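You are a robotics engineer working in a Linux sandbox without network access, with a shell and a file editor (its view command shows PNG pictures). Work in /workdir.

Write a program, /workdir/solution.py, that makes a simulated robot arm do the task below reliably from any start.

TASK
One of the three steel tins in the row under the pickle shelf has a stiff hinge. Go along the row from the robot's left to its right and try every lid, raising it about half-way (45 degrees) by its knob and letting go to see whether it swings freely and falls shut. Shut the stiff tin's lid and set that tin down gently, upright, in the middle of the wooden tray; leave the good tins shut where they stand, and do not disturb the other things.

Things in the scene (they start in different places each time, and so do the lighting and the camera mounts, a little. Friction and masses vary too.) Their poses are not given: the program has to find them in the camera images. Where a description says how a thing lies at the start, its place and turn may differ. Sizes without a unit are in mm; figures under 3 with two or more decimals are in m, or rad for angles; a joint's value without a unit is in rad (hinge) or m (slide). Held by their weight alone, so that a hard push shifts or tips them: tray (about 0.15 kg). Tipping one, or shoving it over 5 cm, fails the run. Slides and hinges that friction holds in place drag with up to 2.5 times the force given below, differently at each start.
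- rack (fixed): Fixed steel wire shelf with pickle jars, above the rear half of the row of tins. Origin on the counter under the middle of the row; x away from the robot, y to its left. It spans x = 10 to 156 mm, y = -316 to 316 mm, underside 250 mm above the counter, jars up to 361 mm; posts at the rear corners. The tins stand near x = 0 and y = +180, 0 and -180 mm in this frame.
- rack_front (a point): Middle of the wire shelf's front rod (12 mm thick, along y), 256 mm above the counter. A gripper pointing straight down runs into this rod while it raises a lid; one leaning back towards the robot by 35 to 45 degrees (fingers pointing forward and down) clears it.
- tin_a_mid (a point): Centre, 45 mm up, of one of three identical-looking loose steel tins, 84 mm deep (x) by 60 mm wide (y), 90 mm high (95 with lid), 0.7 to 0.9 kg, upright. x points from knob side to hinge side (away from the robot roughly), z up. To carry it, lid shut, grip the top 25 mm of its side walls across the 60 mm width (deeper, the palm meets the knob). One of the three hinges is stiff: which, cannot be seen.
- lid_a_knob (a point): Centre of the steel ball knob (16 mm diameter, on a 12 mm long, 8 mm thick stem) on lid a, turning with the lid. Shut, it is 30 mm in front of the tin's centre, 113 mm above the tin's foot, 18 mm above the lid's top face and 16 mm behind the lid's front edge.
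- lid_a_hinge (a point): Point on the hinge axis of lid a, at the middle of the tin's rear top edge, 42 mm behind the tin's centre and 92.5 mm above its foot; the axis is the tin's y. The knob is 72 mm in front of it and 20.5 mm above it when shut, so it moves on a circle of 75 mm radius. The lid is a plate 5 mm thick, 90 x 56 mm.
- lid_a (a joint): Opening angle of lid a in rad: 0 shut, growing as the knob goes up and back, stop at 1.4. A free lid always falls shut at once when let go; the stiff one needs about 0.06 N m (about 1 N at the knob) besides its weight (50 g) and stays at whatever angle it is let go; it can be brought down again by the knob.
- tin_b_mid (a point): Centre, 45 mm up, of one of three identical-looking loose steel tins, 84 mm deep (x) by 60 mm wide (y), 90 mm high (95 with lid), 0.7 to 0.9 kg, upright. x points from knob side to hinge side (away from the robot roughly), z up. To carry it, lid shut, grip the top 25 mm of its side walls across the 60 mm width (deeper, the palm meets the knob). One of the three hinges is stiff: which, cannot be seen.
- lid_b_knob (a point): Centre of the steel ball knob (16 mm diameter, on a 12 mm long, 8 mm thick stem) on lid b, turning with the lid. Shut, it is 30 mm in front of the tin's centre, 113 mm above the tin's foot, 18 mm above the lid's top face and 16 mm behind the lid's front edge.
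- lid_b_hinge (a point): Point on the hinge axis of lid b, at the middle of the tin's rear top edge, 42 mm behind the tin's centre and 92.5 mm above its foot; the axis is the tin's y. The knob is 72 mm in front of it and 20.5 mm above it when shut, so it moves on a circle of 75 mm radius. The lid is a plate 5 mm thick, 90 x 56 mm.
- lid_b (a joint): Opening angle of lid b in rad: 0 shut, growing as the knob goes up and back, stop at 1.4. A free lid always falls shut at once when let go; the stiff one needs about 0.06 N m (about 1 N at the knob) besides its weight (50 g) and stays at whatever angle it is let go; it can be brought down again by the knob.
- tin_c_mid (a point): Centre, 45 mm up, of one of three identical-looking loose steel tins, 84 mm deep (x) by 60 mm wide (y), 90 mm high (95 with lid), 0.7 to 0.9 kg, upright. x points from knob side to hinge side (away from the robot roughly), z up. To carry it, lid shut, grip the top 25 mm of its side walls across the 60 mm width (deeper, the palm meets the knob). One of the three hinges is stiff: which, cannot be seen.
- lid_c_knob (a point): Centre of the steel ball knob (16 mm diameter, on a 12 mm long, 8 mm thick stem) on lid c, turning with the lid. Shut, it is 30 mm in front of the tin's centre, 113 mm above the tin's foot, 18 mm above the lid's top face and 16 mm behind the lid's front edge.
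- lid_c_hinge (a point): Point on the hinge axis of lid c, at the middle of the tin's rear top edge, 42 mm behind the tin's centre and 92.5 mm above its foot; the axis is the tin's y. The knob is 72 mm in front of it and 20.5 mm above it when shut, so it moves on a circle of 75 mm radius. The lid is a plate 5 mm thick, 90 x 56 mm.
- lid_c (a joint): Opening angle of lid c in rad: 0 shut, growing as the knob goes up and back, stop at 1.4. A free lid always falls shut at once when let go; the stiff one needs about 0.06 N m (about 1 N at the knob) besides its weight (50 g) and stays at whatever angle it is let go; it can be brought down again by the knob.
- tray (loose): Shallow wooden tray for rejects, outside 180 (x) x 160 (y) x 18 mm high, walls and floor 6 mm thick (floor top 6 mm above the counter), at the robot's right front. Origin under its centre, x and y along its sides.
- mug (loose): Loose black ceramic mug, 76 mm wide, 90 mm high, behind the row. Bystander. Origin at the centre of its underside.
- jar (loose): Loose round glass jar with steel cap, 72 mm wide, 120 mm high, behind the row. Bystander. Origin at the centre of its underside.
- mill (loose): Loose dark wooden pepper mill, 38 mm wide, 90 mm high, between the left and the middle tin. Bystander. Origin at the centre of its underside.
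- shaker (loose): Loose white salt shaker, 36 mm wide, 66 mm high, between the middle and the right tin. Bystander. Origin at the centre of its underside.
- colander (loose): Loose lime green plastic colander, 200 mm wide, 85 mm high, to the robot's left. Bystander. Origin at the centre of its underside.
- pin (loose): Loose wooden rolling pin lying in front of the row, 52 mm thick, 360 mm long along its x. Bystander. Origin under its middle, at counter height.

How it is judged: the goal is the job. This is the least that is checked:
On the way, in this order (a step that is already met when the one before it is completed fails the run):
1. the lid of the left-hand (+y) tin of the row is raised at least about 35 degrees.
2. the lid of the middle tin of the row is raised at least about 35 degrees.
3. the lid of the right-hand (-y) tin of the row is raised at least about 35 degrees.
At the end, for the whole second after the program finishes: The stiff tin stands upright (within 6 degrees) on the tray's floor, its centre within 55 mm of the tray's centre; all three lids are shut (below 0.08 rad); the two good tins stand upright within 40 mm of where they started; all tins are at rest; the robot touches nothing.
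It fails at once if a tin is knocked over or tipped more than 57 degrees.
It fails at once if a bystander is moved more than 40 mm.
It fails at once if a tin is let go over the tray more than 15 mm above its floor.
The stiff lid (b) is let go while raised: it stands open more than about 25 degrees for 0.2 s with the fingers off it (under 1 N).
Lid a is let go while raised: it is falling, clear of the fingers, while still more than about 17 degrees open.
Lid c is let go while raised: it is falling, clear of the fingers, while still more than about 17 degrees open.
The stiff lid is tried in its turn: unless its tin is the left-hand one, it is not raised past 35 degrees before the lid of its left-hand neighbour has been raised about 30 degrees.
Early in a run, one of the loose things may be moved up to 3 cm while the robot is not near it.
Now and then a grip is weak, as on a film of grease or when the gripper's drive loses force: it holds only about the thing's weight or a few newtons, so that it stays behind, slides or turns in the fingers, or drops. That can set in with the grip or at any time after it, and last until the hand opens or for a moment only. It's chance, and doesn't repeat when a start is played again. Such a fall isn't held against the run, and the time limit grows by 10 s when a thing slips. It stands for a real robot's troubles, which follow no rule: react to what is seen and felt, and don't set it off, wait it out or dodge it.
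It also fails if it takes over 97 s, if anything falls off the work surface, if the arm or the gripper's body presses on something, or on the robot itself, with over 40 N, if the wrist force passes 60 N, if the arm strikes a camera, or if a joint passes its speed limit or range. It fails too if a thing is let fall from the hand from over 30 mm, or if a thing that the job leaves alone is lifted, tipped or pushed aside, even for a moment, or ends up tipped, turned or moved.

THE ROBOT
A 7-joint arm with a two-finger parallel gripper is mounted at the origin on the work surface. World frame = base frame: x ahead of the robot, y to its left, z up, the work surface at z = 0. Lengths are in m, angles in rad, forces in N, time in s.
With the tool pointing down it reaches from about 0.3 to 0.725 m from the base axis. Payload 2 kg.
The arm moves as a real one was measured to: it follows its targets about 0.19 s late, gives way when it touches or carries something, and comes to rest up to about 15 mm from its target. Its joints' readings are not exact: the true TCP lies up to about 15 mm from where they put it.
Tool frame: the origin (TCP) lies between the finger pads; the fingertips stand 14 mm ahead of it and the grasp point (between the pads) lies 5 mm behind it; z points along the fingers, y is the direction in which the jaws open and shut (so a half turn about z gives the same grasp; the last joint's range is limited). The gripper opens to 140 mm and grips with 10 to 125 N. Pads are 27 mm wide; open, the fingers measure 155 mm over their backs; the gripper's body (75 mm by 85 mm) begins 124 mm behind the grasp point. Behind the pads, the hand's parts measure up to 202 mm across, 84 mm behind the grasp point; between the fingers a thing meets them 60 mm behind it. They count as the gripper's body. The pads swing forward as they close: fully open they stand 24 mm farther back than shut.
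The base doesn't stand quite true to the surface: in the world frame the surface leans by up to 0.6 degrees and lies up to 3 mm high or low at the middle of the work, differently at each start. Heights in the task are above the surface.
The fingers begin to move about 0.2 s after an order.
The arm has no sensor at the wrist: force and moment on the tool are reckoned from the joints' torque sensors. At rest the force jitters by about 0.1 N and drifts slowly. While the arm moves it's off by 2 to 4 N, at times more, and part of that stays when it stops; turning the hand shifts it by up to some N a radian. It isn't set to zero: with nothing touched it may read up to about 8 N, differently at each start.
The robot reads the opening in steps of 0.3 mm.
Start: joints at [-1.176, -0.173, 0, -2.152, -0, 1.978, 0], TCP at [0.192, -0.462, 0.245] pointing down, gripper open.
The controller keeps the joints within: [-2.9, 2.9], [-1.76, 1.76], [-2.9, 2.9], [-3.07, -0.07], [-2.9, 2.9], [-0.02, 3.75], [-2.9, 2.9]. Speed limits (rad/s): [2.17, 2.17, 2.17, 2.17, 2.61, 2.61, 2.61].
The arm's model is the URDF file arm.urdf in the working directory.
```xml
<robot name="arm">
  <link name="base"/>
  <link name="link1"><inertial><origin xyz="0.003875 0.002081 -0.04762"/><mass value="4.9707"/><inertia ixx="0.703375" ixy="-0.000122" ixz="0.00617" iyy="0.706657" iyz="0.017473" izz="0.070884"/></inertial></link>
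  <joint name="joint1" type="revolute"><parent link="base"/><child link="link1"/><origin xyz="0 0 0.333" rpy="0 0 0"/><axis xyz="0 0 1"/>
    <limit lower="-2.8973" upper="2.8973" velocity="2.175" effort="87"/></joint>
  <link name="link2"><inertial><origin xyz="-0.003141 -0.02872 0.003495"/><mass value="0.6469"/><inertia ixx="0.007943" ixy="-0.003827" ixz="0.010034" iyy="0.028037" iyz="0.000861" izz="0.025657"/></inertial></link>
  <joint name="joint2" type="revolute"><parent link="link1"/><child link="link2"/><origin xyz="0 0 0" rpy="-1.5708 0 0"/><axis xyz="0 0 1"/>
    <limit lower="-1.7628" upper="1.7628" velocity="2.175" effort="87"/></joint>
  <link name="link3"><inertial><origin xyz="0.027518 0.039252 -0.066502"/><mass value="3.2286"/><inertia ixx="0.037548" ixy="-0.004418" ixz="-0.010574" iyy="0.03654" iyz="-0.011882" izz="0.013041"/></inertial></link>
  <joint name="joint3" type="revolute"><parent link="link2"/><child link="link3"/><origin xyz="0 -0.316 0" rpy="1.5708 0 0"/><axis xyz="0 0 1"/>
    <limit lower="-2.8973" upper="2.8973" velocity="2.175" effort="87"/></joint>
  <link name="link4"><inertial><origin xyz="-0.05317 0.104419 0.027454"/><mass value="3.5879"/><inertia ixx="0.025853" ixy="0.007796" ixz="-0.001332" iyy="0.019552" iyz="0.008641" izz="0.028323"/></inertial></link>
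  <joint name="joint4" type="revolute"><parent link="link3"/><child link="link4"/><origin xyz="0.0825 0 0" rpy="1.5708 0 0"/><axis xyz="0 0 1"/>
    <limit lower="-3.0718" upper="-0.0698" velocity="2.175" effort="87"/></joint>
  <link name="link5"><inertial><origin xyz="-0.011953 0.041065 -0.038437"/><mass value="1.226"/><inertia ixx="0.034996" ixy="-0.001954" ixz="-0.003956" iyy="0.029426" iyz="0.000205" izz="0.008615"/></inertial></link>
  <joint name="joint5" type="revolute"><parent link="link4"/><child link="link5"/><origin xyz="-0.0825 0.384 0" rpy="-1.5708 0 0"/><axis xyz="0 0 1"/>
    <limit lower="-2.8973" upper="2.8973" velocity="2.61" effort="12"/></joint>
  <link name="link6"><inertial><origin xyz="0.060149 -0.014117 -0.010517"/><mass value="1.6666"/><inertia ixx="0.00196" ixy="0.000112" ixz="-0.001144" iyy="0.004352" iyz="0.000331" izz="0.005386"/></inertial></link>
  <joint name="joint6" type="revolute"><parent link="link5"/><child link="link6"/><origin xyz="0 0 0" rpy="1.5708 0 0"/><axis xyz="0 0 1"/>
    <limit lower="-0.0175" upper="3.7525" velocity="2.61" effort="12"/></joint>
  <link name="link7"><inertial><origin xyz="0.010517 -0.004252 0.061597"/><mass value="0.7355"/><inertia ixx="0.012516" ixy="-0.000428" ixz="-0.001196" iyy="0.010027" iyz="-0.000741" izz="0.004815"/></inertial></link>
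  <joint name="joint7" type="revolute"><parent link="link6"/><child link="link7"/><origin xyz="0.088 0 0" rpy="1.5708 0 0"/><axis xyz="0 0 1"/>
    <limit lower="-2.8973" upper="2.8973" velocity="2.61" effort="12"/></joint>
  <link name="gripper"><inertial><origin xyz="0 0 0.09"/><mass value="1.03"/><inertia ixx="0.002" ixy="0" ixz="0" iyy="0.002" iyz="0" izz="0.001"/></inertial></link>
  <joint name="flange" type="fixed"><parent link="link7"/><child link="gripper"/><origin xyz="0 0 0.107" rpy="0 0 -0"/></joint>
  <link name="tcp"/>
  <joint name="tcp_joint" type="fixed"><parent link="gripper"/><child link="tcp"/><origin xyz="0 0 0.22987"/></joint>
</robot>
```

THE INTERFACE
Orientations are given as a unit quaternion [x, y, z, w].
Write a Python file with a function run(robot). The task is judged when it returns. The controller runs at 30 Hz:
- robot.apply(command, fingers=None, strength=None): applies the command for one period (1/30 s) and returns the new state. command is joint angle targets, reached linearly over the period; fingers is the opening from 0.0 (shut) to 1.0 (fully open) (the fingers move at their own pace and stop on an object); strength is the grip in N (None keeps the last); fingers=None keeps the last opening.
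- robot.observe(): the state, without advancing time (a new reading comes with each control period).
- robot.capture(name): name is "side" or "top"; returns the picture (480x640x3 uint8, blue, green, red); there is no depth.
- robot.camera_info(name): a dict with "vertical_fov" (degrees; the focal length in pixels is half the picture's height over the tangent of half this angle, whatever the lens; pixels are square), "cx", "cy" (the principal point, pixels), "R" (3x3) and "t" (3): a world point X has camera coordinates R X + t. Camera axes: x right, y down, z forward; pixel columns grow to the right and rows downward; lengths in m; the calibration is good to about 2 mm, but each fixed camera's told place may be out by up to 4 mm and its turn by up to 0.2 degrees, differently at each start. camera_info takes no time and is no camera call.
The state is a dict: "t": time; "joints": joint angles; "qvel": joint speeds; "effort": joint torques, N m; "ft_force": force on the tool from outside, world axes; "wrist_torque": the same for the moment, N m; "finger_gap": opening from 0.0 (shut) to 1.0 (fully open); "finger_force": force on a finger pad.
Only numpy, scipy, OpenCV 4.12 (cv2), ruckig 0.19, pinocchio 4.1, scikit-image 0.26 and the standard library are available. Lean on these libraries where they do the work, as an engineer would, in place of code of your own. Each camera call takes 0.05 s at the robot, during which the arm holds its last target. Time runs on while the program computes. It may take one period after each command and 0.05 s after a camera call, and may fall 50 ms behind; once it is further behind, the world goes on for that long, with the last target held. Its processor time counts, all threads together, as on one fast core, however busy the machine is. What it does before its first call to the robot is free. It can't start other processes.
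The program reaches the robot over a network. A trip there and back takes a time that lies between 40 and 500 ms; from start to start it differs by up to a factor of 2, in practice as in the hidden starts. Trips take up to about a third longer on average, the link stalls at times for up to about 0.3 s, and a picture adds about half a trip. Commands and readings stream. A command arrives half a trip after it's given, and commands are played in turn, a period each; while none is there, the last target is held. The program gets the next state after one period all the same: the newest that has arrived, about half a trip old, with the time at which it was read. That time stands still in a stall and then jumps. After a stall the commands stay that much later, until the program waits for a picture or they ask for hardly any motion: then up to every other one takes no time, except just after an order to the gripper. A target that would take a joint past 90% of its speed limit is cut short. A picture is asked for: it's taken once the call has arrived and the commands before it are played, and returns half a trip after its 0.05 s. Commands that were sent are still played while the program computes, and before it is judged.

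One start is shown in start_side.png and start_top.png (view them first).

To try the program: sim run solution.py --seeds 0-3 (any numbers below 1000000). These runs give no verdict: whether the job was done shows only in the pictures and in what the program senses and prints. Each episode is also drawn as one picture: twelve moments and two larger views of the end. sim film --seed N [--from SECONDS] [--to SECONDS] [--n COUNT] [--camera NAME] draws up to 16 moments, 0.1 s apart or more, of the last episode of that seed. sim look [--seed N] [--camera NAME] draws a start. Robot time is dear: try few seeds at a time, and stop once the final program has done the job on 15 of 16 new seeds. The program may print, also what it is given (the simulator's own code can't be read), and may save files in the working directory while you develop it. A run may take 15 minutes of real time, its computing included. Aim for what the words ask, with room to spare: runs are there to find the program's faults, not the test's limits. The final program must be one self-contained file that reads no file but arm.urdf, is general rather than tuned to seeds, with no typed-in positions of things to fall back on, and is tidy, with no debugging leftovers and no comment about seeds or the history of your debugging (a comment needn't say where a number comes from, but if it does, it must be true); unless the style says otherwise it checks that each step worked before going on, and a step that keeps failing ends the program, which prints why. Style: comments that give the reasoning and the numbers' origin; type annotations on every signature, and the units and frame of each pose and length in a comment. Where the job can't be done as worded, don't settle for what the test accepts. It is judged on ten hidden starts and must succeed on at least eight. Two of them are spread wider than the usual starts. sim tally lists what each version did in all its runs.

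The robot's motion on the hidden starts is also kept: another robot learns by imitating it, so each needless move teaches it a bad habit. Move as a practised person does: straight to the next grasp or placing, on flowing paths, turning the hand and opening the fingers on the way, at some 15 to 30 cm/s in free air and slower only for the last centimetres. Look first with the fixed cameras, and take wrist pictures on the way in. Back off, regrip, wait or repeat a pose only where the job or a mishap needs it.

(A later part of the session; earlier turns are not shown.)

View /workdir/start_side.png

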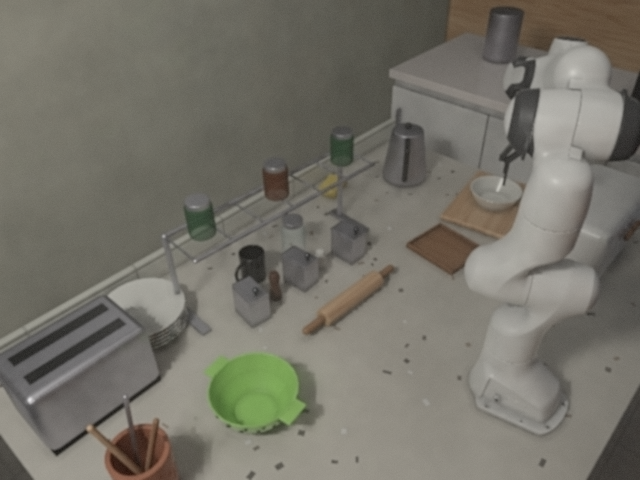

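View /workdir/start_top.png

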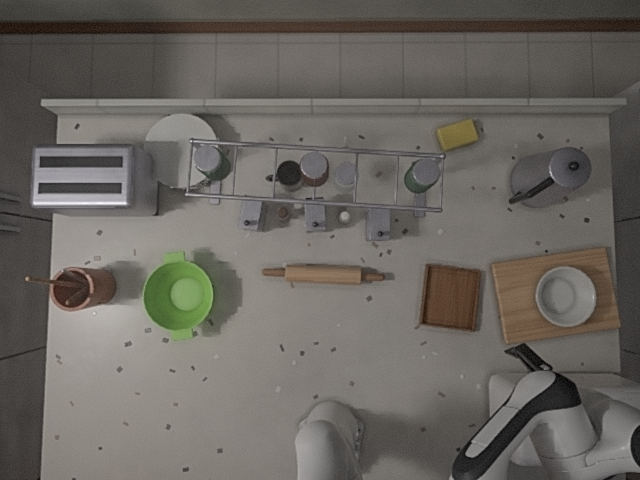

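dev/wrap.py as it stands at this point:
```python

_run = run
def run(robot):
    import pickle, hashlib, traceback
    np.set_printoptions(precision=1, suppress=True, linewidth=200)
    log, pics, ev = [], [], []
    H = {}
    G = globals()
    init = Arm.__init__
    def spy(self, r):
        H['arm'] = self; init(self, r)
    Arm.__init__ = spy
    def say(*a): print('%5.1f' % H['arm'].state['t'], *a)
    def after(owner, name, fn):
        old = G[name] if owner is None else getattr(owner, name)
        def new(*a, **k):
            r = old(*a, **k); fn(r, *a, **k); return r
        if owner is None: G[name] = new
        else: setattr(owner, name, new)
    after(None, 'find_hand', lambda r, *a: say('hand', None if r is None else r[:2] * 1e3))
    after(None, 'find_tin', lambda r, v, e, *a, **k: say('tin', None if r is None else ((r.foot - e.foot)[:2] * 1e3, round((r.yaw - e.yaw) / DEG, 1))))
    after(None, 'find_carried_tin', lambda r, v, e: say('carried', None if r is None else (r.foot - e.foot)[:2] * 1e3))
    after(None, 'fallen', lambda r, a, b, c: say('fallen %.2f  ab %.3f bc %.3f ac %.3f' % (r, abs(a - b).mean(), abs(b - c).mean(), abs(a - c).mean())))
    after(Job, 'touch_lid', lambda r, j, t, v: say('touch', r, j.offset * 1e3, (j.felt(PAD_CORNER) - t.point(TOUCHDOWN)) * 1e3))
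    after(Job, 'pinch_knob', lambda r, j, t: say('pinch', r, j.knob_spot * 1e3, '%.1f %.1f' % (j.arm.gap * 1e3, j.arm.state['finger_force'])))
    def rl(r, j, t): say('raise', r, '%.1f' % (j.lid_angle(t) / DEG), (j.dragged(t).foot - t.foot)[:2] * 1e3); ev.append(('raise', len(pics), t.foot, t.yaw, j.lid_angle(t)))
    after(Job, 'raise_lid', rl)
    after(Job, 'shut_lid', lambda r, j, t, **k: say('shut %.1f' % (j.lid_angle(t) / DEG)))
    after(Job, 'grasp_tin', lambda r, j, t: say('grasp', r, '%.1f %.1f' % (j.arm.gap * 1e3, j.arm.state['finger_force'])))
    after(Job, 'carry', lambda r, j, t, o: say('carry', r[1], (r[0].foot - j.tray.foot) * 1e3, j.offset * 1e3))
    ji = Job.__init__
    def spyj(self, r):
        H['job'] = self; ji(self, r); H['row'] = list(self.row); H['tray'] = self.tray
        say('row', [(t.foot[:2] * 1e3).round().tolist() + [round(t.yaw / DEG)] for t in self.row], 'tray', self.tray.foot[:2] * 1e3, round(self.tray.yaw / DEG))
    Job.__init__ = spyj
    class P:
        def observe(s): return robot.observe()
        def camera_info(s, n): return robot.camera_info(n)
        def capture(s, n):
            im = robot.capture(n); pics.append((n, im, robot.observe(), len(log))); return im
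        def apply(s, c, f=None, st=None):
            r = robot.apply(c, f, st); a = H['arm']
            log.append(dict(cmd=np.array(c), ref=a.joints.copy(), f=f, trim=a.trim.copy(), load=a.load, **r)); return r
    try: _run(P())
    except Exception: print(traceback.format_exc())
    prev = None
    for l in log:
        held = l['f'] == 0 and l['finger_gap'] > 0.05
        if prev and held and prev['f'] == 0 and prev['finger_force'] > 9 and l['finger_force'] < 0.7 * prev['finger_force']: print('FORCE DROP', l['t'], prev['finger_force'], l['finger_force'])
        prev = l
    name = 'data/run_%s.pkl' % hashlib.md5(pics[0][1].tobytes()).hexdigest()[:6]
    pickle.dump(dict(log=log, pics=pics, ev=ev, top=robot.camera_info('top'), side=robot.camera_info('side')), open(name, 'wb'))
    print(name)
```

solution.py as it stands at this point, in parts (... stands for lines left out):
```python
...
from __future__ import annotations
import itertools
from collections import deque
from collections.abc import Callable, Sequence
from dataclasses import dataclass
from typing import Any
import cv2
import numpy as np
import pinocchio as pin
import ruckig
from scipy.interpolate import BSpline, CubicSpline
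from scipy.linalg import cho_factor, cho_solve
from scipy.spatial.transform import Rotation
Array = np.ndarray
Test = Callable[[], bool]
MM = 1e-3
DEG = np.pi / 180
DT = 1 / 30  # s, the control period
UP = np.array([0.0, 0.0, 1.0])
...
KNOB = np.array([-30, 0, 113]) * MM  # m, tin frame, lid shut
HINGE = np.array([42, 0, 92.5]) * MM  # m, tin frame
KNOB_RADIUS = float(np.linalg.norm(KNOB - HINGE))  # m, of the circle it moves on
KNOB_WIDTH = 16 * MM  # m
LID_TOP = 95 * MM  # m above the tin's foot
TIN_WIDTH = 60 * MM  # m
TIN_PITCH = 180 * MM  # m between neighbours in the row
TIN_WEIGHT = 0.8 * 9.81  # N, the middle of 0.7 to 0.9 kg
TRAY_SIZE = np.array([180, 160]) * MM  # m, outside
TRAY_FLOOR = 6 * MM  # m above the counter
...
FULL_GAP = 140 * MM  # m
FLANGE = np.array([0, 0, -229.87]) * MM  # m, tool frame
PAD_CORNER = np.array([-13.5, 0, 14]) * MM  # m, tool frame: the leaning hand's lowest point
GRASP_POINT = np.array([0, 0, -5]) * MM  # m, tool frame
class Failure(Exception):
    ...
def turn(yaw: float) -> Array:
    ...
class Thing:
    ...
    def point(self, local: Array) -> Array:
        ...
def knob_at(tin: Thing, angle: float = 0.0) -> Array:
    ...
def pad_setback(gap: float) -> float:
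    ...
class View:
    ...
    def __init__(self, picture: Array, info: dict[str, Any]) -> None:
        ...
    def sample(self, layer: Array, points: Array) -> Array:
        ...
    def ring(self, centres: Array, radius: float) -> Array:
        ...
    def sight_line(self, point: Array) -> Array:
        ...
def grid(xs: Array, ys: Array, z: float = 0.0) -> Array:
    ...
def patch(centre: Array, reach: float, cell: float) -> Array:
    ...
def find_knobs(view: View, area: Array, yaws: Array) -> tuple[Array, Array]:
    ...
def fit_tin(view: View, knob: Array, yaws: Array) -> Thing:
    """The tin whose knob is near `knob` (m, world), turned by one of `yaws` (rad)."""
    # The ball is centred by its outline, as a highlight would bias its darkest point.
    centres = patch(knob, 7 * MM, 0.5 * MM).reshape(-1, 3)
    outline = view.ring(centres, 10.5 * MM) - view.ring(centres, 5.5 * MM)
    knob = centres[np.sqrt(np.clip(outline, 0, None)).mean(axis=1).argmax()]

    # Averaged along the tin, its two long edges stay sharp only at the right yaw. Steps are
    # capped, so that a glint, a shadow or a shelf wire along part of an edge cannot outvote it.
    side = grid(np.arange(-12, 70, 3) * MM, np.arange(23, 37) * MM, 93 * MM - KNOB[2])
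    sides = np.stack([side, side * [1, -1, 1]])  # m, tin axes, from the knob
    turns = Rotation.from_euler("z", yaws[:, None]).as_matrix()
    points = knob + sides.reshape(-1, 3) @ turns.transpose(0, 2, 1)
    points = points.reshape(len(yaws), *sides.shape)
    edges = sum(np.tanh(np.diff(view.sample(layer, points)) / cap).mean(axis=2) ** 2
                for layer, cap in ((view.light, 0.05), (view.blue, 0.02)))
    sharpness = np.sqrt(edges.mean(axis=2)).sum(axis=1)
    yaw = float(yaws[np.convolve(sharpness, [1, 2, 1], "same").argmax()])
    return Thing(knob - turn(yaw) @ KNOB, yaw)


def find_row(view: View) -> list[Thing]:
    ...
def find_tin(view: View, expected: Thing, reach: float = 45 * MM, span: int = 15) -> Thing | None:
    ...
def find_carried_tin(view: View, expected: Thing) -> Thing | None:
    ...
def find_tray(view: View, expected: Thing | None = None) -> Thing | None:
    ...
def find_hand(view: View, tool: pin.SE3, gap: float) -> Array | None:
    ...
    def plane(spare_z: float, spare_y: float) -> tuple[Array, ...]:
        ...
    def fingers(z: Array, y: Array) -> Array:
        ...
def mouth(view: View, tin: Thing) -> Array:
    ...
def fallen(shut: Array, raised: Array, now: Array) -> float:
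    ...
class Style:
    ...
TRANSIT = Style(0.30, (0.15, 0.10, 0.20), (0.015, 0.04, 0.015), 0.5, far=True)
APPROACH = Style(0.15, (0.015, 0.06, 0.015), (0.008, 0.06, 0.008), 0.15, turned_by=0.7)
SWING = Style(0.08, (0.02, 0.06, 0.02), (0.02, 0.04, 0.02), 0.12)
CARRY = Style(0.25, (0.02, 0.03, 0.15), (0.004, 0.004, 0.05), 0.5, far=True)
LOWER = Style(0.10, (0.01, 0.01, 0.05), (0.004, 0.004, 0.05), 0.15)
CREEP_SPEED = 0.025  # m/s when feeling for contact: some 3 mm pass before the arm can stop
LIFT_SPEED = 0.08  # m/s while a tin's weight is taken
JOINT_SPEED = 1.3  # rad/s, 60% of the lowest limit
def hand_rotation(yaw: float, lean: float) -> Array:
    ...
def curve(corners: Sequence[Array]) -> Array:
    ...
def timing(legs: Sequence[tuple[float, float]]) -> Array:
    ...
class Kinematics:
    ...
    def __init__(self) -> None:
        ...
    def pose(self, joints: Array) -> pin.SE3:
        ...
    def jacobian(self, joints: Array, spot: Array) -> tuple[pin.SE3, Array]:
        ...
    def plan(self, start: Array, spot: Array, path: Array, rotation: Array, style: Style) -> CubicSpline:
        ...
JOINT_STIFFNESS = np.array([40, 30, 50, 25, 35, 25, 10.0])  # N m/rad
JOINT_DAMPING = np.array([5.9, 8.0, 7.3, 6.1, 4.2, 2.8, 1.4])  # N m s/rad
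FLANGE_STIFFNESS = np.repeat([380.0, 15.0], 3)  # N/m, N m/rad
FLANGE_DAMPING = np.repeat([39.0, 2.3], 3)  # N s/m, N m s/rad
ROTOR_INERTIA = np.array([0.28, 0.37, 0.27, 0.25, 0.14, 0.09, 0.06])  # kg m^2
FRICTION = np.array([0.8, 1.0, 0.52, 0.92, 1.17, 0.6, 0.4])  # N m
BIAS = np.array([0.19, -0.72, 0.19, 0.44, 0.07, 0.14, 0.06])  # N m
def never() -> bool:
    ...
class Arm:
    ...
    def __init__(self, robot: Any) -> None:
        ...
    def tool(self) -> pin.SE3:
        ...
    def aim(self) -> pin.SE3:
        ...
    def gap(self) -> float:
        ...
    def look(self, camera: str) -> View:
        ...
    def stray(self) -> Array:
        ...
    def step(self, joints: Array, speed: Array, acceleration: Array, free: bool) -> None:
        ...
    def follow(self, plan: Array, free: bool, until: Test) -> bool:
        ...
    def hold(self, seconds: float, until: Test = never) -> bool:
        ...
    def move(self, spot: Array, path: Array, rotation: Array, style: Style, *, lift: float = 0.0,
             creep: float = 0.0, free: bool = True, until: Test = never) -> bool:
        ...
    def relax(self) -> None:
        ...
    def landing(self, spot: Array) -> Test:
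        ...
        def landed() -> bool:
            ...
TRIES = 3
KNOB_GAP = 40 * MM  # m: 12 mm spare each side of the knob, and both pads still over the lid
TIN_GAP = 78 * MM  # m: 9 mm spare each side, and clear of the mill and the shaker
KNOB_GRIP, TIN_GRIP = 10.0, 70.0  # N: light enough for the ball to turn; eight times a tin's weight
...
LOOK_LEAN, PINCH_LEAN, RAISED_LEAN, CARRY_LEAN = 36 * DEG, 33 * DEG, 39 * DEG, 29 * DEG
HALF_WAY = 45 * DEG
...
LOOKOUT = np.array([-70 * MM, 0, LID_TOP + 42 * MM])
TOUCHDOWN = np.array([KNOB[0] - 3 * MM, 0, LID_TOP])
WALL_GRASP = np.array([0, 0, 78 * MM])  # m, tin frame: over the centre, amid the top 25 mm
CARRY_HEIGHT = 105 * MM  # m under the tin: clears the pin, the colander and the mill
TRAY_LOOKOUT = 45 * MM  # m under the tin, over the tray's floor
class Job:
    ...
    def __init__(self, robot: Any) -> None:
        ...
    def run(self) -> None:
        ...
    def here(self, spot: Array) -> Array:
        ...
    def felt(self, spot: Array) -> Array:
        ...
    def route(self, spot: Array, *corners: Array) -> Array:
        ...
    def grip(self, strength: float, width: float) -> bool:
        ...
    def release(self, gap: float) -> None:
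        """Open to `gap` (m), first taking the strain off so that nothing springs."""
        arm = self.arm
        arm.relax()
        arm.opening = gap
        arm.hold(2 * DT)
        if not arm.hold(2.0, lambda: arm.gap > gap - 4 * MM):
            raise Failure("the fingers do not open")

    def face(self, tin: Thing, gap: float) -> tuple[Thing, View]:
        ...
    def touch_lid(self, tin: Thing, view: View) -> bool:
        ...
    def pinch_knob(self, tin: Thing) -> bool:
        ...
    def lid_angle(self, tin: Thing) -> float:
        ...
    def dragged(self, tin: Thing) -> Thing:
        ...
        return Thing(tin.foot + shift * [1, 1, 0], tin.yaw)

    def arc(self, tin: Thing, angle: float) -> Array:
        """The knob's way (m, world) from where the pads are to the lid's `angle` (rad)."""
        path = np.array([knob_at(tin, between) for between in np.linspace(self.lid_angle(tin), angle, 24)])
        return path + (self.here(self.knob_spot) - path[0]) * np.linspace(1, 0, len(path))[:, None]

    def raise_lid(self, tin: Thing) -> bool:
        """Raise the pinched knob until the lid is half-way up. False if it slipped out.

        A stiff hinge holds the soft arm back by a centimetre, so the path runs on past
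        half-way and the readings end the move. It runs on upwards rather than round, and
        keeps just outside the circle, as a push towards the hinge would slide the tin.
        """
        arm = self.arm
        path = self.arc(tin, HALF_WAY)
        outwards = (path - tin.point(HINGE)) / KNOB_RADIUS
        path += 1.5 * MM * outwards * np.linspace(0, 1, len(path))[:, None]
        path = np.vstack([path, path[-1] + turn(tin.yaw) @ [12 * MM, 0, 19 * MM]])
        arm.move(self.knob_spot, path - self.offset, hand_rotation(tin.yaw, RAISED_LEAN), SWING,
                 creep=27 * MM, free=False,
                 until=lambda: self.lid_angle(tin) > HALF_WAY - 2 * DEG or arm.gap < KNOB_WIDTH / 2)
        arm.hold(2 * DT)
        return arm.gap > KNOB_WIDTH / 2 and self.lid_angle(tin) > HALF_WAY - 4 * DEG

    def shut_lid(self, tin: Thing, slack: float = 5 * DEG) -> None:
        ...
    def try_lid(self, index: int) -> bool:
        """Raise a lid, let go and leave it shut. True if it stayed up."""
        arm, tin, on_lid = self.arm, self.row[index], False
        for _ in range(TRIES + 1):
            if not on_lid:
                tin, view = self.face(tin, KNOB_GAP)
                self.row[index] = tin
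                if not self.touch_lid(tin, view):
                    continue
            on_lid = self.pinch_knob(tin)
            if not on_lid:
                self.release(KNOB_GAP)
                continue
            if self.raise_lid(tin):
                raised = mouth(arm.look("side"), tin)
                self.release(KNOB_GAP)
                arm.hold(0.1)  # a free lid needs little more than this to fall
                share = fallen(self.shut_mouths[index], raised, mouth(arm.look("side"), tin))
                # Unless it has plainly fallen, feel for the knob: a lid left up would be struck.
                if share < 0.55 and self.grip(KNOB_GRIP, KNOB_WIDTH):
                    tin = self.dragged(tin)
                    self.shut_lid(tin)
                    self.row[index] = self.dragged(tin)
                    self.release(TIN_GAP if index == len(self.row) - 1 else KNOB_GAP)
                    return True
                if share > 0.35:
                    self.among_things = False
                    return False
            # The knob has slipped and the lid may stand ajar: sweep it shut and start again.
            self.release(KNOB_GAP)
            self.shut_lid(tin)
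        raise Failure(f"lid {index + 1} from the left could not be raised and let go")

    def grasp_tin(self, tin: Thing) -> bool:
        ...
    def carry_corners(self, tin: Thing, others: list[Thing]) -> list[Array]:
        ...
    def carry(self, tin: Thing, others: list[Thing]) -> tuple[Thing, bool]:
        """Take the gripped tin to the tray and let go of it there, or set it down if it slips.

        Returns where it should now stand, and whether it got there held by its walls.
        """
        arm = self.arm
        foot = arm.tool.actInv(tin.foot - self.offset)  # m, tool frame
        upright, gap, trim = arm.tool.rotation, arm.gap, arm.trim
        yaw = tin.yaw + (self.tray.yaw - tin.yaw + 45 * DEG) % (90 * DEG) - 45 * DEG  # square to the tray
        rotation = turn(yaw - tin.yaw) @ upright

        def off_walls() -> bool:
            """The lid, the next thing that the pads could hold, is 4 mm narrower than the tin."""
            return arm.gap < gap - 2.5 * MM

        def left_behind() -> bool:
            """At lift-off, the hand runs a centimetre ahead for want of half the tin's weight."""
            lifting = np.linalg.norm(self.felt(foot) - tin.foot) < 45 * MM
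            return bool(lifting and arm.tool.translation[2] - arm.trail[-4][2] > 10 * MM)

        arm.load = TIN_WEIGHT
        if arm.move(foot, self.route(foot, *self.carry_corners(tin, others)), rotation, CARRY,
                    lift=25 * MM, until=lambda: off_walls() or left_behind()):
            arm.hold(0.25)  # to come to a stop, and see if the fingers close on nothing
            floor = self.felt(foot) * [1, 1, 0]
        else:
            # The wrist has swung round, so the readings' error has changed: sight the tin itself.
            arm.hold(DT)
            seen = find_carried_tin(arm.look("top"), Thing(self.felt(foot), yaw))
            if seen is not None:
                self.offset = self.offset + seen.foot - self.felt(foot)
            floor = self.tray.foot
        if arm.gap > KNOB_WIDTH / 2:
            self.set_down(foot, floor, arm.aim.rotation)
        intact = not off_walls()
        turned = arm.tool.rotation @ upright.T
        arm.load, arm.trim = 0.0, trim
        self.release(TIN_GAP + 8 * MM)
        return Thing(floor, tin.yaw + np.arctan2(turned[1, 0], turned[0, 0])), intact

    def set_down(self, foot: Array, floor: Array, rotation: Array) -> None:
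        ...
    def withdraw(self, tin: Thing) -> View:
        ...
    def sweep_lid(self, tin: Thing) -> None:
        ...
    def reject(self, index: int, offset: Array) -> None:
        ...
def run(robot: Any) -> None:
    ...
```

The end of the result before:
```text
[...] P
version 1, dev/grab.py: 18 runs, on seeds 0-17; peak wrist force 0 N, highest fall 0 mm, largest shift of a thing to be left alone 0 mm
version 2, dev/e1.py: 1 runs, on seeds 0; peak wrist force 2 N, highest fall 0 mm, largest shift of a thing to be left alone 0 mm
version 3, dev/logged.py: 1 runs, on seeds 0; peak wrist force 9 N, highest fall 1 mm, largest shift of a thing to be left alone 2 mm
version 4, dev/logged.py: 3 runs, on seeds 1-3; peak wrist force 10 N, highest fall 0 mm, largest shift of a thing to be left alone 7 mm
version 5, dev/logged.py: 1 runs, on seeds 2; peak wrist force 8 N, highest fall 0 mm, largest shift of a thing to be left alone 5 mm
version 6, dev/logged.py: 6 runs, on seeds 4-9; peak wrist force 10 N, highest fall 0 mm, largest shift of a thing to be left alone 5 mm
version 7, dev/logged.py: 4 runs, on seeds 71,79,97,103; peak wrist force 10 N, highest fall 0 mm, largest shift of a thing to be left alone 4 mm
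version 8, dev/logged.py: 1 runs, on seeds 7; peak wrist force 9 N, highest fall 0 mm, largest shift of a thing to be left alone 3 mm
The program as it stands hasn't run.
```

```bash
cd /workdir && cat dev/moved.py; ls data/*.pkl; cat /tmp/last.txt
```

```text
import sys; sys.path[:0]=['dev','.']
from u import *; import solution as S
np.set_printoptions(precision=1,suppress=True)
T=[]
for sd in sys.argv[1:]:
  d=pickle.load(open('data/r%s.pkl'%sd,'rb')); tops=[p for p in d['pics'] if p[0]=='top']; v=S.View(tops[-1][1],d['top']); out=[]
  for _,i,foot,yaw,ang in d['ev']:
    t=S.Thing(foot,yaw); n=S.find_tin(v,t); out.append('   gone' if n is None else '%s %+.0f'%(((n.foot-t.foot)@S.turn(yaw))[:2]*1e3,(n.yaw-yaw)/S.DEG))
  print(sd,' | '.join(out))
  c=Cam(d['top']); ce=np.round(c.proj(S.find_tray(S.View(tops[0][1],d['top'])).foot+[0,0,.06]))
  T+=[cv2.convertScaleAbs(crop(p[1],ce,90,90,4),alpha=1.5) for p in tops[-2:]]
cv2.imwrite('/tmp/b.png',grid(T,6))
data/e1.pkl
data/r0.pkl
data/r1.pkl
data/r103.pkl
data/r2.pkl
data/r3.pkl
data/r4.pkl
data/r5.pkl
data/r6.pkl
data/r7.pkl
data/r71.pkl
data/r79.pkl
data/r8.pkl
data/r9.pkl
data/r97.pkl
data/s0.pkl
data/s1.pkl
data/s10.pkl
data/s11.pkl
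data/s12.pkl
data/s13.pkl
data/s14.pkl
data/s15.pkl
data/s16.pkl
data/s17.pkl
data/s2.pkl
data/s3.pkl
data/s4.pkl
data/s5.pkl
data/s6.pkl
data/s7.pkl
data/s8.pkl
data/s9.pkl
seed 7: ran (68.55 s, 0.17 s of it while the program computed)
  peaks (forces smoothed over 0.04 s; joint_speed as a share of its limit): {'wrist_N': 9.22, 'joint_speed': 0.5}
  printed:
      0.3 row [[592.0, 284.0, -3], [590.0, 98.0, -8], [572.0, -81.0, 2]] tray [ 428. -246.] -6
      4.0 tin (array([0. , 0.5]), 1.0)
      4.0 hand [-11.1  -5.9]
      5.3 touch True [-10.3  -4.1  -7.9] [-0.  -0.2  0. ]
      5.8 pinch True [-3.3  0.   1.4] 14.2 11.9
      fault starts 6.2
      7.0 raise True 45.1 [-2.  0.]
      7.9 fallen 0.20  ab 0.050 bc 0.013 ac 0.055
     10.1 shut -1.7
     10.6 pinch True [-2.6  0.   1.9] 14.2 12.0
     12.2 raise True 44.6 [-1.1 -1.8]
     13.3 fallen 0.85  ab 0.392 bc 0.342 ac 0.060
     14.9 tin (array([0. , 0.5]), 0.0)
     14.9 hand [1.  1.3]
     16.4 touch True [-9.5 -3.  -5.8] [-0.5 -0.2  0. ]
     16.9 pinch True [-3.3  0.1  2.1] 14.2 11.9
      fault starts 17.3583
     18.1 raise True 45.5 [-3.5  0.7]
     19.1 fallen 0.05  ab 0.244 bc 0.013 ac 0.247
     21.5 shut -2.1
     22.0 pinch True [-2.9 -0.4  3. ] 14.2 12.0
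     23.7 raise True 44.9 [-1.3 -1.5]
     24.6 fallen 0.09  ab 0.246 bc 0.025 ac 0.250
     26.4 shut 0.4
     29.0 tin (array([0., 0.]), 0.0)
     29.0 hand [-0.2  7.5]
     30.4 touch True [-9.8  4.5 -5.3] [0.2 0.2 0. ]
     30.9 pinch True [-3.7 -0.8  1.5] 14.2 12.0
      fault starts 31.1833
     32.0 raise True 44.5 [-2.6 -0.2]
     32.9 fallen 0.25  ab 0.039 bc 0.016 ac 0.049
     35.1 shut -1.7
     35.6 pinch True [-3.4 -0.8  2.2] 14.2 12.0
     36.9 raise True 44.3 [-2.1 -1.2]
     37.8 fallen 0.73  ab 0.208 bc 0.165 ac 0.060
     39.8 tin (array([ 3.6, -1.1]), -4.0)
     39.8 hand [-1.3  0.9]
     41.7 grasp True 57.8 75.6
      fault starts 41.6833
     43.6 carry False [186.9 348.6  -6. ] [-10.8  -2.1  -5.8]
     47.1 shut -2.0
     48.2 tin (array([6.5, 1.5]), 0.0)
     48.2 hand [ 0.7 -0.3]
     50.1 grasp True 57.8 75.5
      fault starts 50.1333
     52.3 carry False [133.3 341.2  -6. ] [-10.1  -2.4  -5.8]
     53.3 tin (array([50.1,  8.4]), np.float64(-5.0))
     54.4 tin (array([0.1, 0.5]), 1.0)
     54.4 hand [0. 0.]
     56.8 shut -2.0
     57.9 tin (array([-0.6, -3.5]), -8.0)
     57.9 hand [-0.7  0.3]
     60.5 grasp True 59.7 72.1
     63.7 carried [ 8.6 15.7]
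     65.7 carry True [0. 0. 0.] [-2.2 13.6 -5.8]
     67.2 tin (array([ 4. , -2.3]), np.float64(8.0))
    The stiff tin is shut and stands in the tray.
    data/run_7efac4.pkl
seed 7 drawn, picture: /workdir/pics/film_35_7.png
1 run
```

```bash
cd /workdir && cat dev/u.py | head -40; cat dev/yawt.py; cat dev/yaw2.py
```

```text
import pickle,cv2,numpy as np
def load(i): return pickle.load(open(f'/workdir/data/s{i}.pkl','rb'))
class Cam:
    def __init__(s,info):
        s.f=240/np.tan(np.radians(info['vertical_fov'])/2); s.c=np.array([info['cx'],info['cy']]); s.R=np.array(info['R']); s.t=np.array(info['t']); s.o=-s.R.T@s.t
    def proj(s,X):
        P=np.asarray(X)@s.R.T+s.t; return P[...,:2]/P[...,2:]*s.f+s.c
    def back(s,uv,z):
        uv=np.asarray(uv,float); d=np.concatenate([(uv-s.c)/s.f,np.ones(uv.shape[:-1]+(1,))],-1)@s.R
        return s.o+d*((z-s.o[2])/d[...,2:])
def crop(im,c,h,w,k):
    M=np.array([[1/k,0,c[0]-w/2+0.5/k],[0,1/k,c[1]-h/2+0.5/k]])
    return cv2.warpAffine(im,M,(int(w*k),int(h*k)),flags=cv2.INTER_CUBIC|cv2.WARP_INVERSE_MAP)
def grid(ims,n):
    ims=list(ims)
    while len(ims)%n: ims.append(np.zeros_like(ims[0]))
    return np.vstack([np.hstack(ims[i:i+n]) for i in range(0,len(ims),n)])
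import sys; sys.path[:0]=['dev','.']
from u import *; import solution as S
np.set_printoptions(precision=1,suppress=True,linewidth=200)
T=[];E=[]
def draw(im,info,ts,txt):
    c=Cam(info); ce=np.round(c.proj(ts[0].foot+[0,0,.095])); o=cv2.convertScaleAbs(crop(im,ce,56,50,7),alpha=1.6)
    for r,col in zip(ts,((0,255,0),(0,0,255))):
      for p in np.round((c.proj(r.point(S.grid(np.arange(-46,45,10)*1e-3,np.array([-.029,.029]),.093).reshape(-1,3)))-ce+[25,28])*7).astype(int): cv2.circle(o,tuple(p),1,col,-1)
    cv2.putText(o,txt,(3,15),0,.55,(0,0,255),2); T.append(o)
for sd in (1,3,4,5,6,7,8,9,79,103,97,71):
    d=pickle.load(open('data/r%s.pkl'%sd,'rb')); tops=[p for p in d['pics'] if p[0]=='top']; row=S.find_row(S.View(tops[0][1],d['top']))
    for t,p in zip(row,tops[1:4]):
        n=S.find_tin(S.View(p[1],d['top']),t); E.append((n.yaw-t.yaw)/S.DEG)
        if abs(E[-1])>1.5: draw(p[1],d['top'],[t,n],str(sd))
    if sd==103: draw(tops[4][1],d['top'],[row[1],S.find_tin(S.View(tops[4][1],d['top']),row[1])],'103 stiff')
print(np.array(E),np.std(E))
info=load(0)['top_info'];ks=[];mg=[]
for sd in range(18,111):
    im=cv2.imread('data/looks/%d.png'%sd); v=S.View(im,info)
    for t in S.find_row(v):
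        k,s=S.find_knobs(v,S.patch(S.knob_at(t),.055,.0025),t.yaw+np.radians([-15,0,15])); dd=np.linalg.norm(k-S.knob_at(t),axis=1); a=s[dd<.005].max(initial=1e-3); b=s[dd>.008].max(initial=0)
        ks.append((round(float(a),2),sd)); mg.append((round(float(b/a),2),sd))
        if a<.5: draw(im,info,[t],'look %d'%sd); print(sd,(k-S.knob_at(t))[s>0.05]*1e3,s[s>0.05])
print(sorted(ks)[:8]); print(sorted(mg)[-8:])
cv2.imwrite('/tmp/a.png',grid(T,5))
import sys; sys.path[:0]=['dev','.']
from u import *; import solution as S, v2
np.set_printoptions(precision=1,suppress=True,linewidth=200)
T=[];E=[]
def draw(im,info,ts,txt):
    c=Cam(info); ce=np.round(c.proj(ts[0].foot+[0,0,.095])); o=cv2.convertScaleAbs(crop(im,ce,48,40,7),alpha=1.6)
    for r,col in zip(ts,((0,255,0),(0,0,255))):
      for p in np.round((c.proj(r.point(S.grid(np.arange(-46,45,10)*1e-3,np.array([-.029,.029]),.093).reshape(-1,3)))-ce+[20,24])*7).astype(int): cv2.circle(o,tuple(p),2,col,-1)
    cv2.putText(o,txt,(3,15),0,.55,(0,0,255),2); T.append(o)
for sd in (1,3,4,5,6,7,8,9,79,103,97,71):
    d=pickle.load(open('data/r%s.pkl'%sd,'rb')); tops=[p for p in d['pics'] if p[0]=='top']; row=S.find_row(S.View(tops[0][1],d['top']))
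    for t,p in zip(row,tops[1:4]):
        n=S.find_tin(S.View(p[1],d['top']),t); E.append((n.yaw-t.yaw)/S.DEG)
print(np.array(E),np.std(E))
info=load(0)['top_info'];E=[]
for sd in range(111):
    im=cv2.imread('data/looks/%d.png'%sd) if sd>17 else load(sd)['top'][0]; v=S.View(im,info)
    for a,b in zip(S.find_row(v),v2.find_row(v)):
        E.append((a.yaw-b.yaw)/S.DEG)
        if abs(E[-1])>2.5 or np.linalg.norm(S.knob_at(a)-S.knob_at(b))>.002: draw(im,info,[a,b],'%d %.0f %.0f'%(sd,a.yaw/S.DEG,b.yaw/S.DEG))
print(np.mean(E),np.std(E),len(T))
cv2.imwrite('/tmp/a.png',grid(T[:28],7))
```

```bash
cd /workdir && cat > /tmp/y.py <<'E'
import sys; sys.path[:0]=['dev','.']
from u import *; import solution as S
np.set_printoptions(precision=2,suppress=True,linewidth=200)
d=pickle.load(open('data/r7.pkl','rb')); tops=[p for p in d['pics'] if p[0]=='top']
T=[]
c=Cam(d['top'])
t=S.find_row(S.View(tops[0][1],d['top']))[1]
for p in tops:
    if p[2]['t']<39 or p[2]['t']>59: continue
    v=S.View(p[1],d['top']); n=S.find_tin(v,S.Thing(t.foot,np.radians(-11)),span=20)
    if n is None: continue
    print(p[2]['t'],n.foot*1e3,n.yaw/S.DEG)
    ce=np.round(c.proj(n.foot+[0,0,.095])); o=cv2.convertScaleAbs(crop(p[1],ce,56,50,7),alpha=1.6)
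    for q in np.round((c.proj(n.point(S.grid(np.arange(-46,45,10)*1e-3,np.array([-.029,.029]),.093).reshape(-1,3)))-ce+[25,28])*7).astype(int): cv2.circle(o,tuple(q),1,(0,255,0),-1)
    cv2.putText(o,'%.0f %.0f'%(p[2]['t'],n.yaw/S.DEG),(3,15),0,.55,(0,0,255),2); T.append(o)
cv2.imwrite('/tmp/a.png',grid(T,4))
E
python /tmp/y.py
```

View /tmp/a.png

```text
39.7833 [593.1   98.25   0.  ] -12.0
44.7667 [599.1   98.75   0.  ] -12.0
48.2333 [599.6   99.25   0.  ] -12.0
53.2667 [599.6   99.75   0.  ] -12.0
54.3583 [599.6   99.75   0.  ] -12.0
57.925 [599.12  96.72   0.  ] -19.0
```

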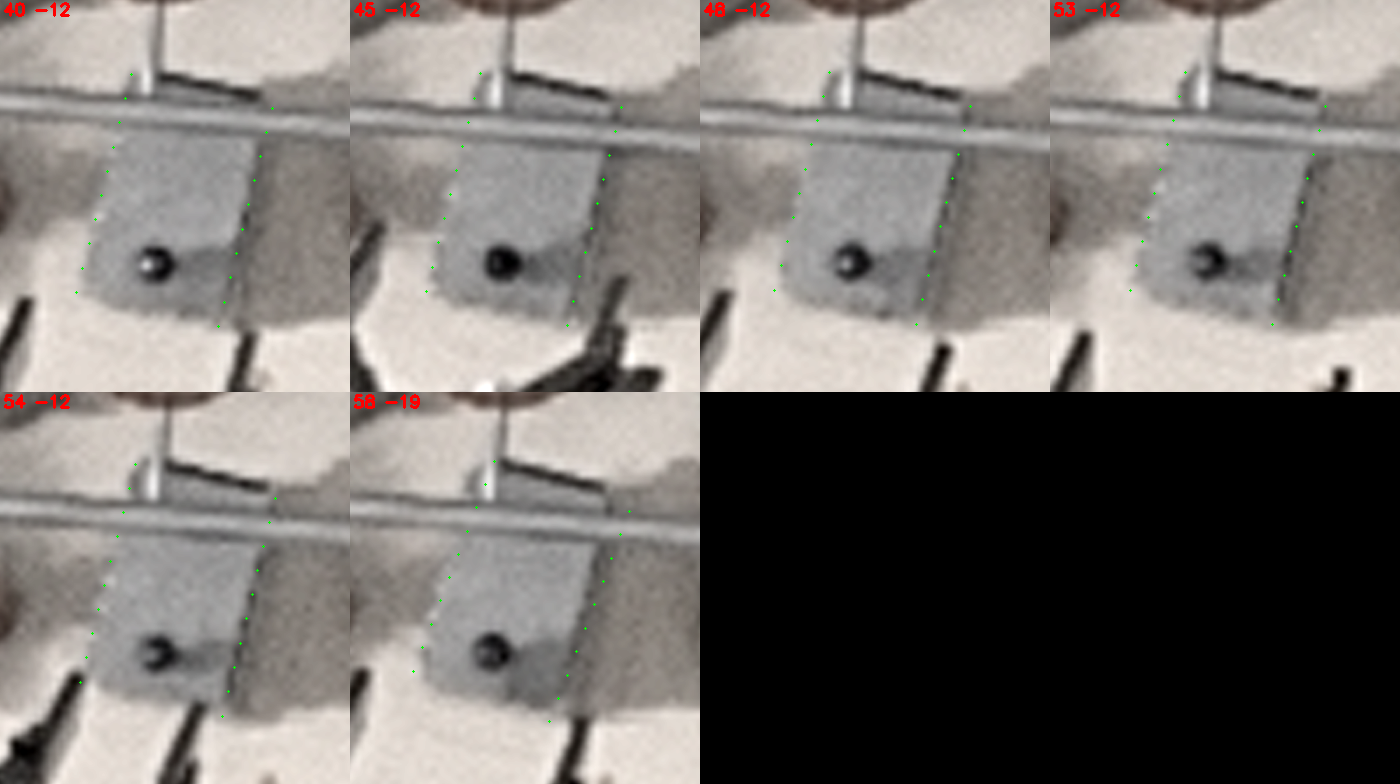

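```bash
cd /workdir && cat > /tmp/y.py <<'E'
import sys; sys.path[:0]=['dev','.']
from u import *; import solution as S
from solution import *
from u import grid as G
np.set_printoptions(precision=2,suppress=True,linewidth=250)
d=pickle.load(open('data/r7.pkl','rb')); tops=[p for p in d['pics'] if p[0]=='top']
t=S.find_row(S.View(tops[0][1],d['top']))[1]
for p in tops:
    if p[2]['t']<53 or p[2]['t']>59: continue
    view=S.View(p[1],d['top']); n=S.find_tin(view,S.Thing(t.foot,np.radians(-11)),span=20); knob=knob_at(n)
    yaws=np.arange(-26,0)*DEG
    side = S.grid(np.arange(-12, 70, 3) * MM, np.arange(23, 37) * MM, 93 * MM - KNOB[2])
    sides = np.stack([side, side * [1, -1, 1]])
    turns = Rotation.from_euler("z", yaws[:, None]).as_matrix()
    points = (knob + sides.reshape(-1, 3) @ turns.transpose(0, 2, 1)).reshape(len(yaws), *sides.shape)
    print(p[2]['t']); print(yaws/DEG)
    for layer, cap in ((view.light, 0.05), (view.blue, 0.02)):
        e=np.tanh(np.diff(view.sample(layer, points)) / cap).mean(axis=2) ** 2
        print(e.mean(axis=2).T)
E
python /tmp/y.py
```

```text
53.2667
[-26. -25. -24. -23. -22. -21. -20. -19. -18. -17. -16. -15. -14. -13. -12. -11. -10.  -9.  -8.  -7.  -6.  -5.  -4.  -3.  -2.  -1.]
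[[0.01 0.01 0.02 0.03 0.04 0.04 0.04 0.03 0.02 0.01 0.01 0.01 0.01 0.01 0.01 0.01 0.01 0.01 0.01 0.01 0.01 0.01 0.01 0.02 0.02 0.02]
 [0.01 0.01 0.01 0.01 0.01 0.01 0.02 0.04 0.07 0.1  0.12 0.15 0.18 0.22 0.23 0.23 0.2  0.16 0.13 0.1  0.07 0.05 0.04 0.03 0.03 0.03]]
[[0.01 0.01 0.02 0.02 0.02 0.02 0.02 0.03 0.03 0.03 0.03 0.03 0.03 0.03 0.03 0.03 0.03 0.03 0.02 0.02 0.02 0.02 0.02 0.02 0.02 0.02]
 [0.02 0.02 0.02 0.02 0.03 0.03 0.03 0.03 0.03 0.03 0.04 0.04 0.04 0.04 0.04 0.04 0.04 0.04 0.03 0.03 0.03 0.03 0.03 0.02 0.02 0.02]]
54.3583
[-26. -25. -24. -23. -22. -21. -20. -19. -18. -17. -16. -15. -14. -13. -12. -11. -10.  -9.  -8.  -7.  -6.  -5.  -4.  -3.  -2.  -1.]
[[0.01 0.01 0.03 0.04 0.05 0.06 0.05 0.04 0.03 0.01 0.01 0.01 0.   0.   0.   0.   0.   0.01 0.01 0.01 0.01 0.01 0.01 0.01 0.01 0.  ]
 [0.02 0.02 0.02 0.02 0.02 0.02 0.03 0.05 0.07 0.1  0.13 0.15 0.18 0.2  0.21 0.21 0.19 0.15 0.12 0.08 0.05 0.04 0.03 0.04 0.03 0.03]]
[[0.01 0.01 0.02 0.02 0.02 0.02 0.02 0.03 0.03 0.03 0.03 0.03 0.03 0.03 0.03 0.03 0.03 0.03 0.03 0.03 0.03 0.03 0.02 0.02 0.02 0.02]
 [0.02 0.02 0.02 0.02 0.03 0.03 0.03 0.03 0.03 0.03 0.04 0.04 0.04 0.04 0.04 0.04 0.04 0.04 0.03 0.03 0.03 0.03 0.03 0.02 0.02 0.02]]
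57.925
[-26. -25. -24. -23. -22. -21. -20. -19. -18. -17. -16. -15. -14. -13. -12. -11. -10.  -9.  -8.  -7.  -6.  -5.  -4.  -3.  -2.  -1.]
[[0.01 0.02 0.03 0.05 0.06 0.06 0.05 0.04 0.02 0.01 0.   0.   0.   0.01 0.01 0.01 0.01 0.01 0.   0.   0.   0.01 0.01 0.01 0.01 0.01]
 [0.04 0.04 0.04 0.05 0.05 0.06 0.08 0.1  0.11 0.12 0.12 0.13 0.14 0.15 0.15 0.13 0.11 0.09 0.08 0.06 0.05 0.04 0.04 0.04 0.03 0.02]]
[[0.01 0.02 0.02 0.02 0.02 0.02 0.02 0.03 0.03 0.03 0.03 0.03 0.03 0.03 0.03 0.03 0.03 0.03 0.03 0.02 0.02 0.02 0.02 0.02 0.02 0.02]
 [0.02 0.02 0.02 0.03 0.03 0.03 0.03 0.03 0.04 0.04 0.04 0.04 0.04 0.04 0.04 0.04 0.03 0.03 0.03 0.03 0.03 0.03 0.02 0.02 0.02 0.02]]
```

```bash
cd /workdir && cp solution.py dev/v2.py && python - <<'E'
s=open('solution.py').read()
def rep(a,b):
    global s
    assert s.count(a)==1,a
    s=s.replace(a,b)
rep('''    sharpness = np.sqrt(edges.mean(axis=2)).sum(axis=1)
''','''    sharpness = np.sqrt(edges.mean(axis=2)).sum(axis=1)
    sharpness *= 1 - 0.3 * np.linspace(-1, 1, len(yaws)) ** 2  # near ties go to the middle yaw
''')
rep('''            if self.raise_lid(tin):
                raised = mouth(arm.look("side"), tin)
                self.release(KNOB_GAP)
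''','''            raised = self.raise_lid(tin)
            if raised is not None:
                self.release(KNOB_GAP)
''')
rep('''    def raise_lid(self, tin: Thing) -> bool:
        """Raise the pinched knob until the lid is half-way up. False if it slipped out.
''','''    def raise_lid(self, tin: Thing) -> Array | None:
        """Raise the pinched knob half-way. Returns the look of the open mouth; None if it slipped.
''')
rep('''        arm.hold(2 * DT)
        return arm.gap > KNOB_WIDTH / 2 and self.lid_angle(tin) > HALF_WAY - 4 * DEG
''','''        arm.hold(2 * DT)
        view = arm.look("side")
        raised = arm.gap > KNOB_WIDTH / 2 and self.lid_angle(tin) > HALF_WAY - 4 * DEG
        return mouth(view, tin) if raised else None
''')
rep('''        def left_behind() -> bool:
            """At lift-off, the hand runs a centimetre ahead for want of half the tin's weight."""
            lifting = np.linalg.norm(self.felt(foot) - tin.foot) < 45 * MM
            return bool(lifting and arm.tool.translation[2] - arm.trail[-4][2] > 10 * MM)
''','''        def bad_start() -> bool:
            """A grip that fails at lift-off, while the tin can still go back to its place.

            For want of half the tin's weight, the hand runs a centimetre ahead.
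            """
            lifting = np.linalg.norm(self.felt(foot) - tin.foot) < 45 * MM
            unladen = arm.tool.translation[2] - arm.trail[-4][2] > 10 * MM
            feeble = arm.state["finger_force"] < 2 * TIN_WEIGHT
            return bool(lifting and (unladen or feeble))
''')
rep('''off_walls() or left_behind()):
            arm.hold(0.25)  # to come to a stop, and see if the fingers close on nothing
''','''off_walls() or bad_start()):
            # Fingers that have lost the tin must not come down on it: let them show it by closing.
            arm.hold(0.25)
            if off_walls():
                arm.hold(0.6, lambda: arm.gap < KNOB_WIDTH / 2)
''')
open('solution.py','w').write(s)
w=open('dev/wrap.py').read()
w=w.replace("def rl(r, j, t): say('raise', r,","def rl(r, j, t): say('raise', r is not None,").replace("ev.append(('raise', len(pics),","ev.append(('raise', len(pics) - 1,")
open('dev/wrap.py','w').write(w)
E
python dev/yaw2.py; python - <<'E'
import sys; sys.path[:0]=['/workdir/dev','/workdir']
from u import *; import solution as S
d=pickle.load(open('/workdir/data/r7.pkl','rb')); tops=[p for p in d['pics'] if p[0]=='top']
t=S.find_row(S.View(tops[0][1],d['top']))[1]
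for p in tops:
    if 39<p[2]['t']<59: print(S.find_tin(S.View(p[1],d['top']),S.Thing(t.foot,np.radians(-11))).yaw/S.DEG)
E
```

```text
[ 0.  0.  0.  1. -1.  0.  0.  1.  0.  1.  0.  1.  0. -1.  0.  0.  0.  0.  0.  0.  0.  0.  0.  0.  0. -1.  0.  0.  0. -1. -2. -1.  1.  0. -2.  0.] 0.6983225049986963
0.036036036036036063 0.4826340625577973 1
-12.0
-12.0
-12.0
-12.0
-12.0
-12.999999999999998
```

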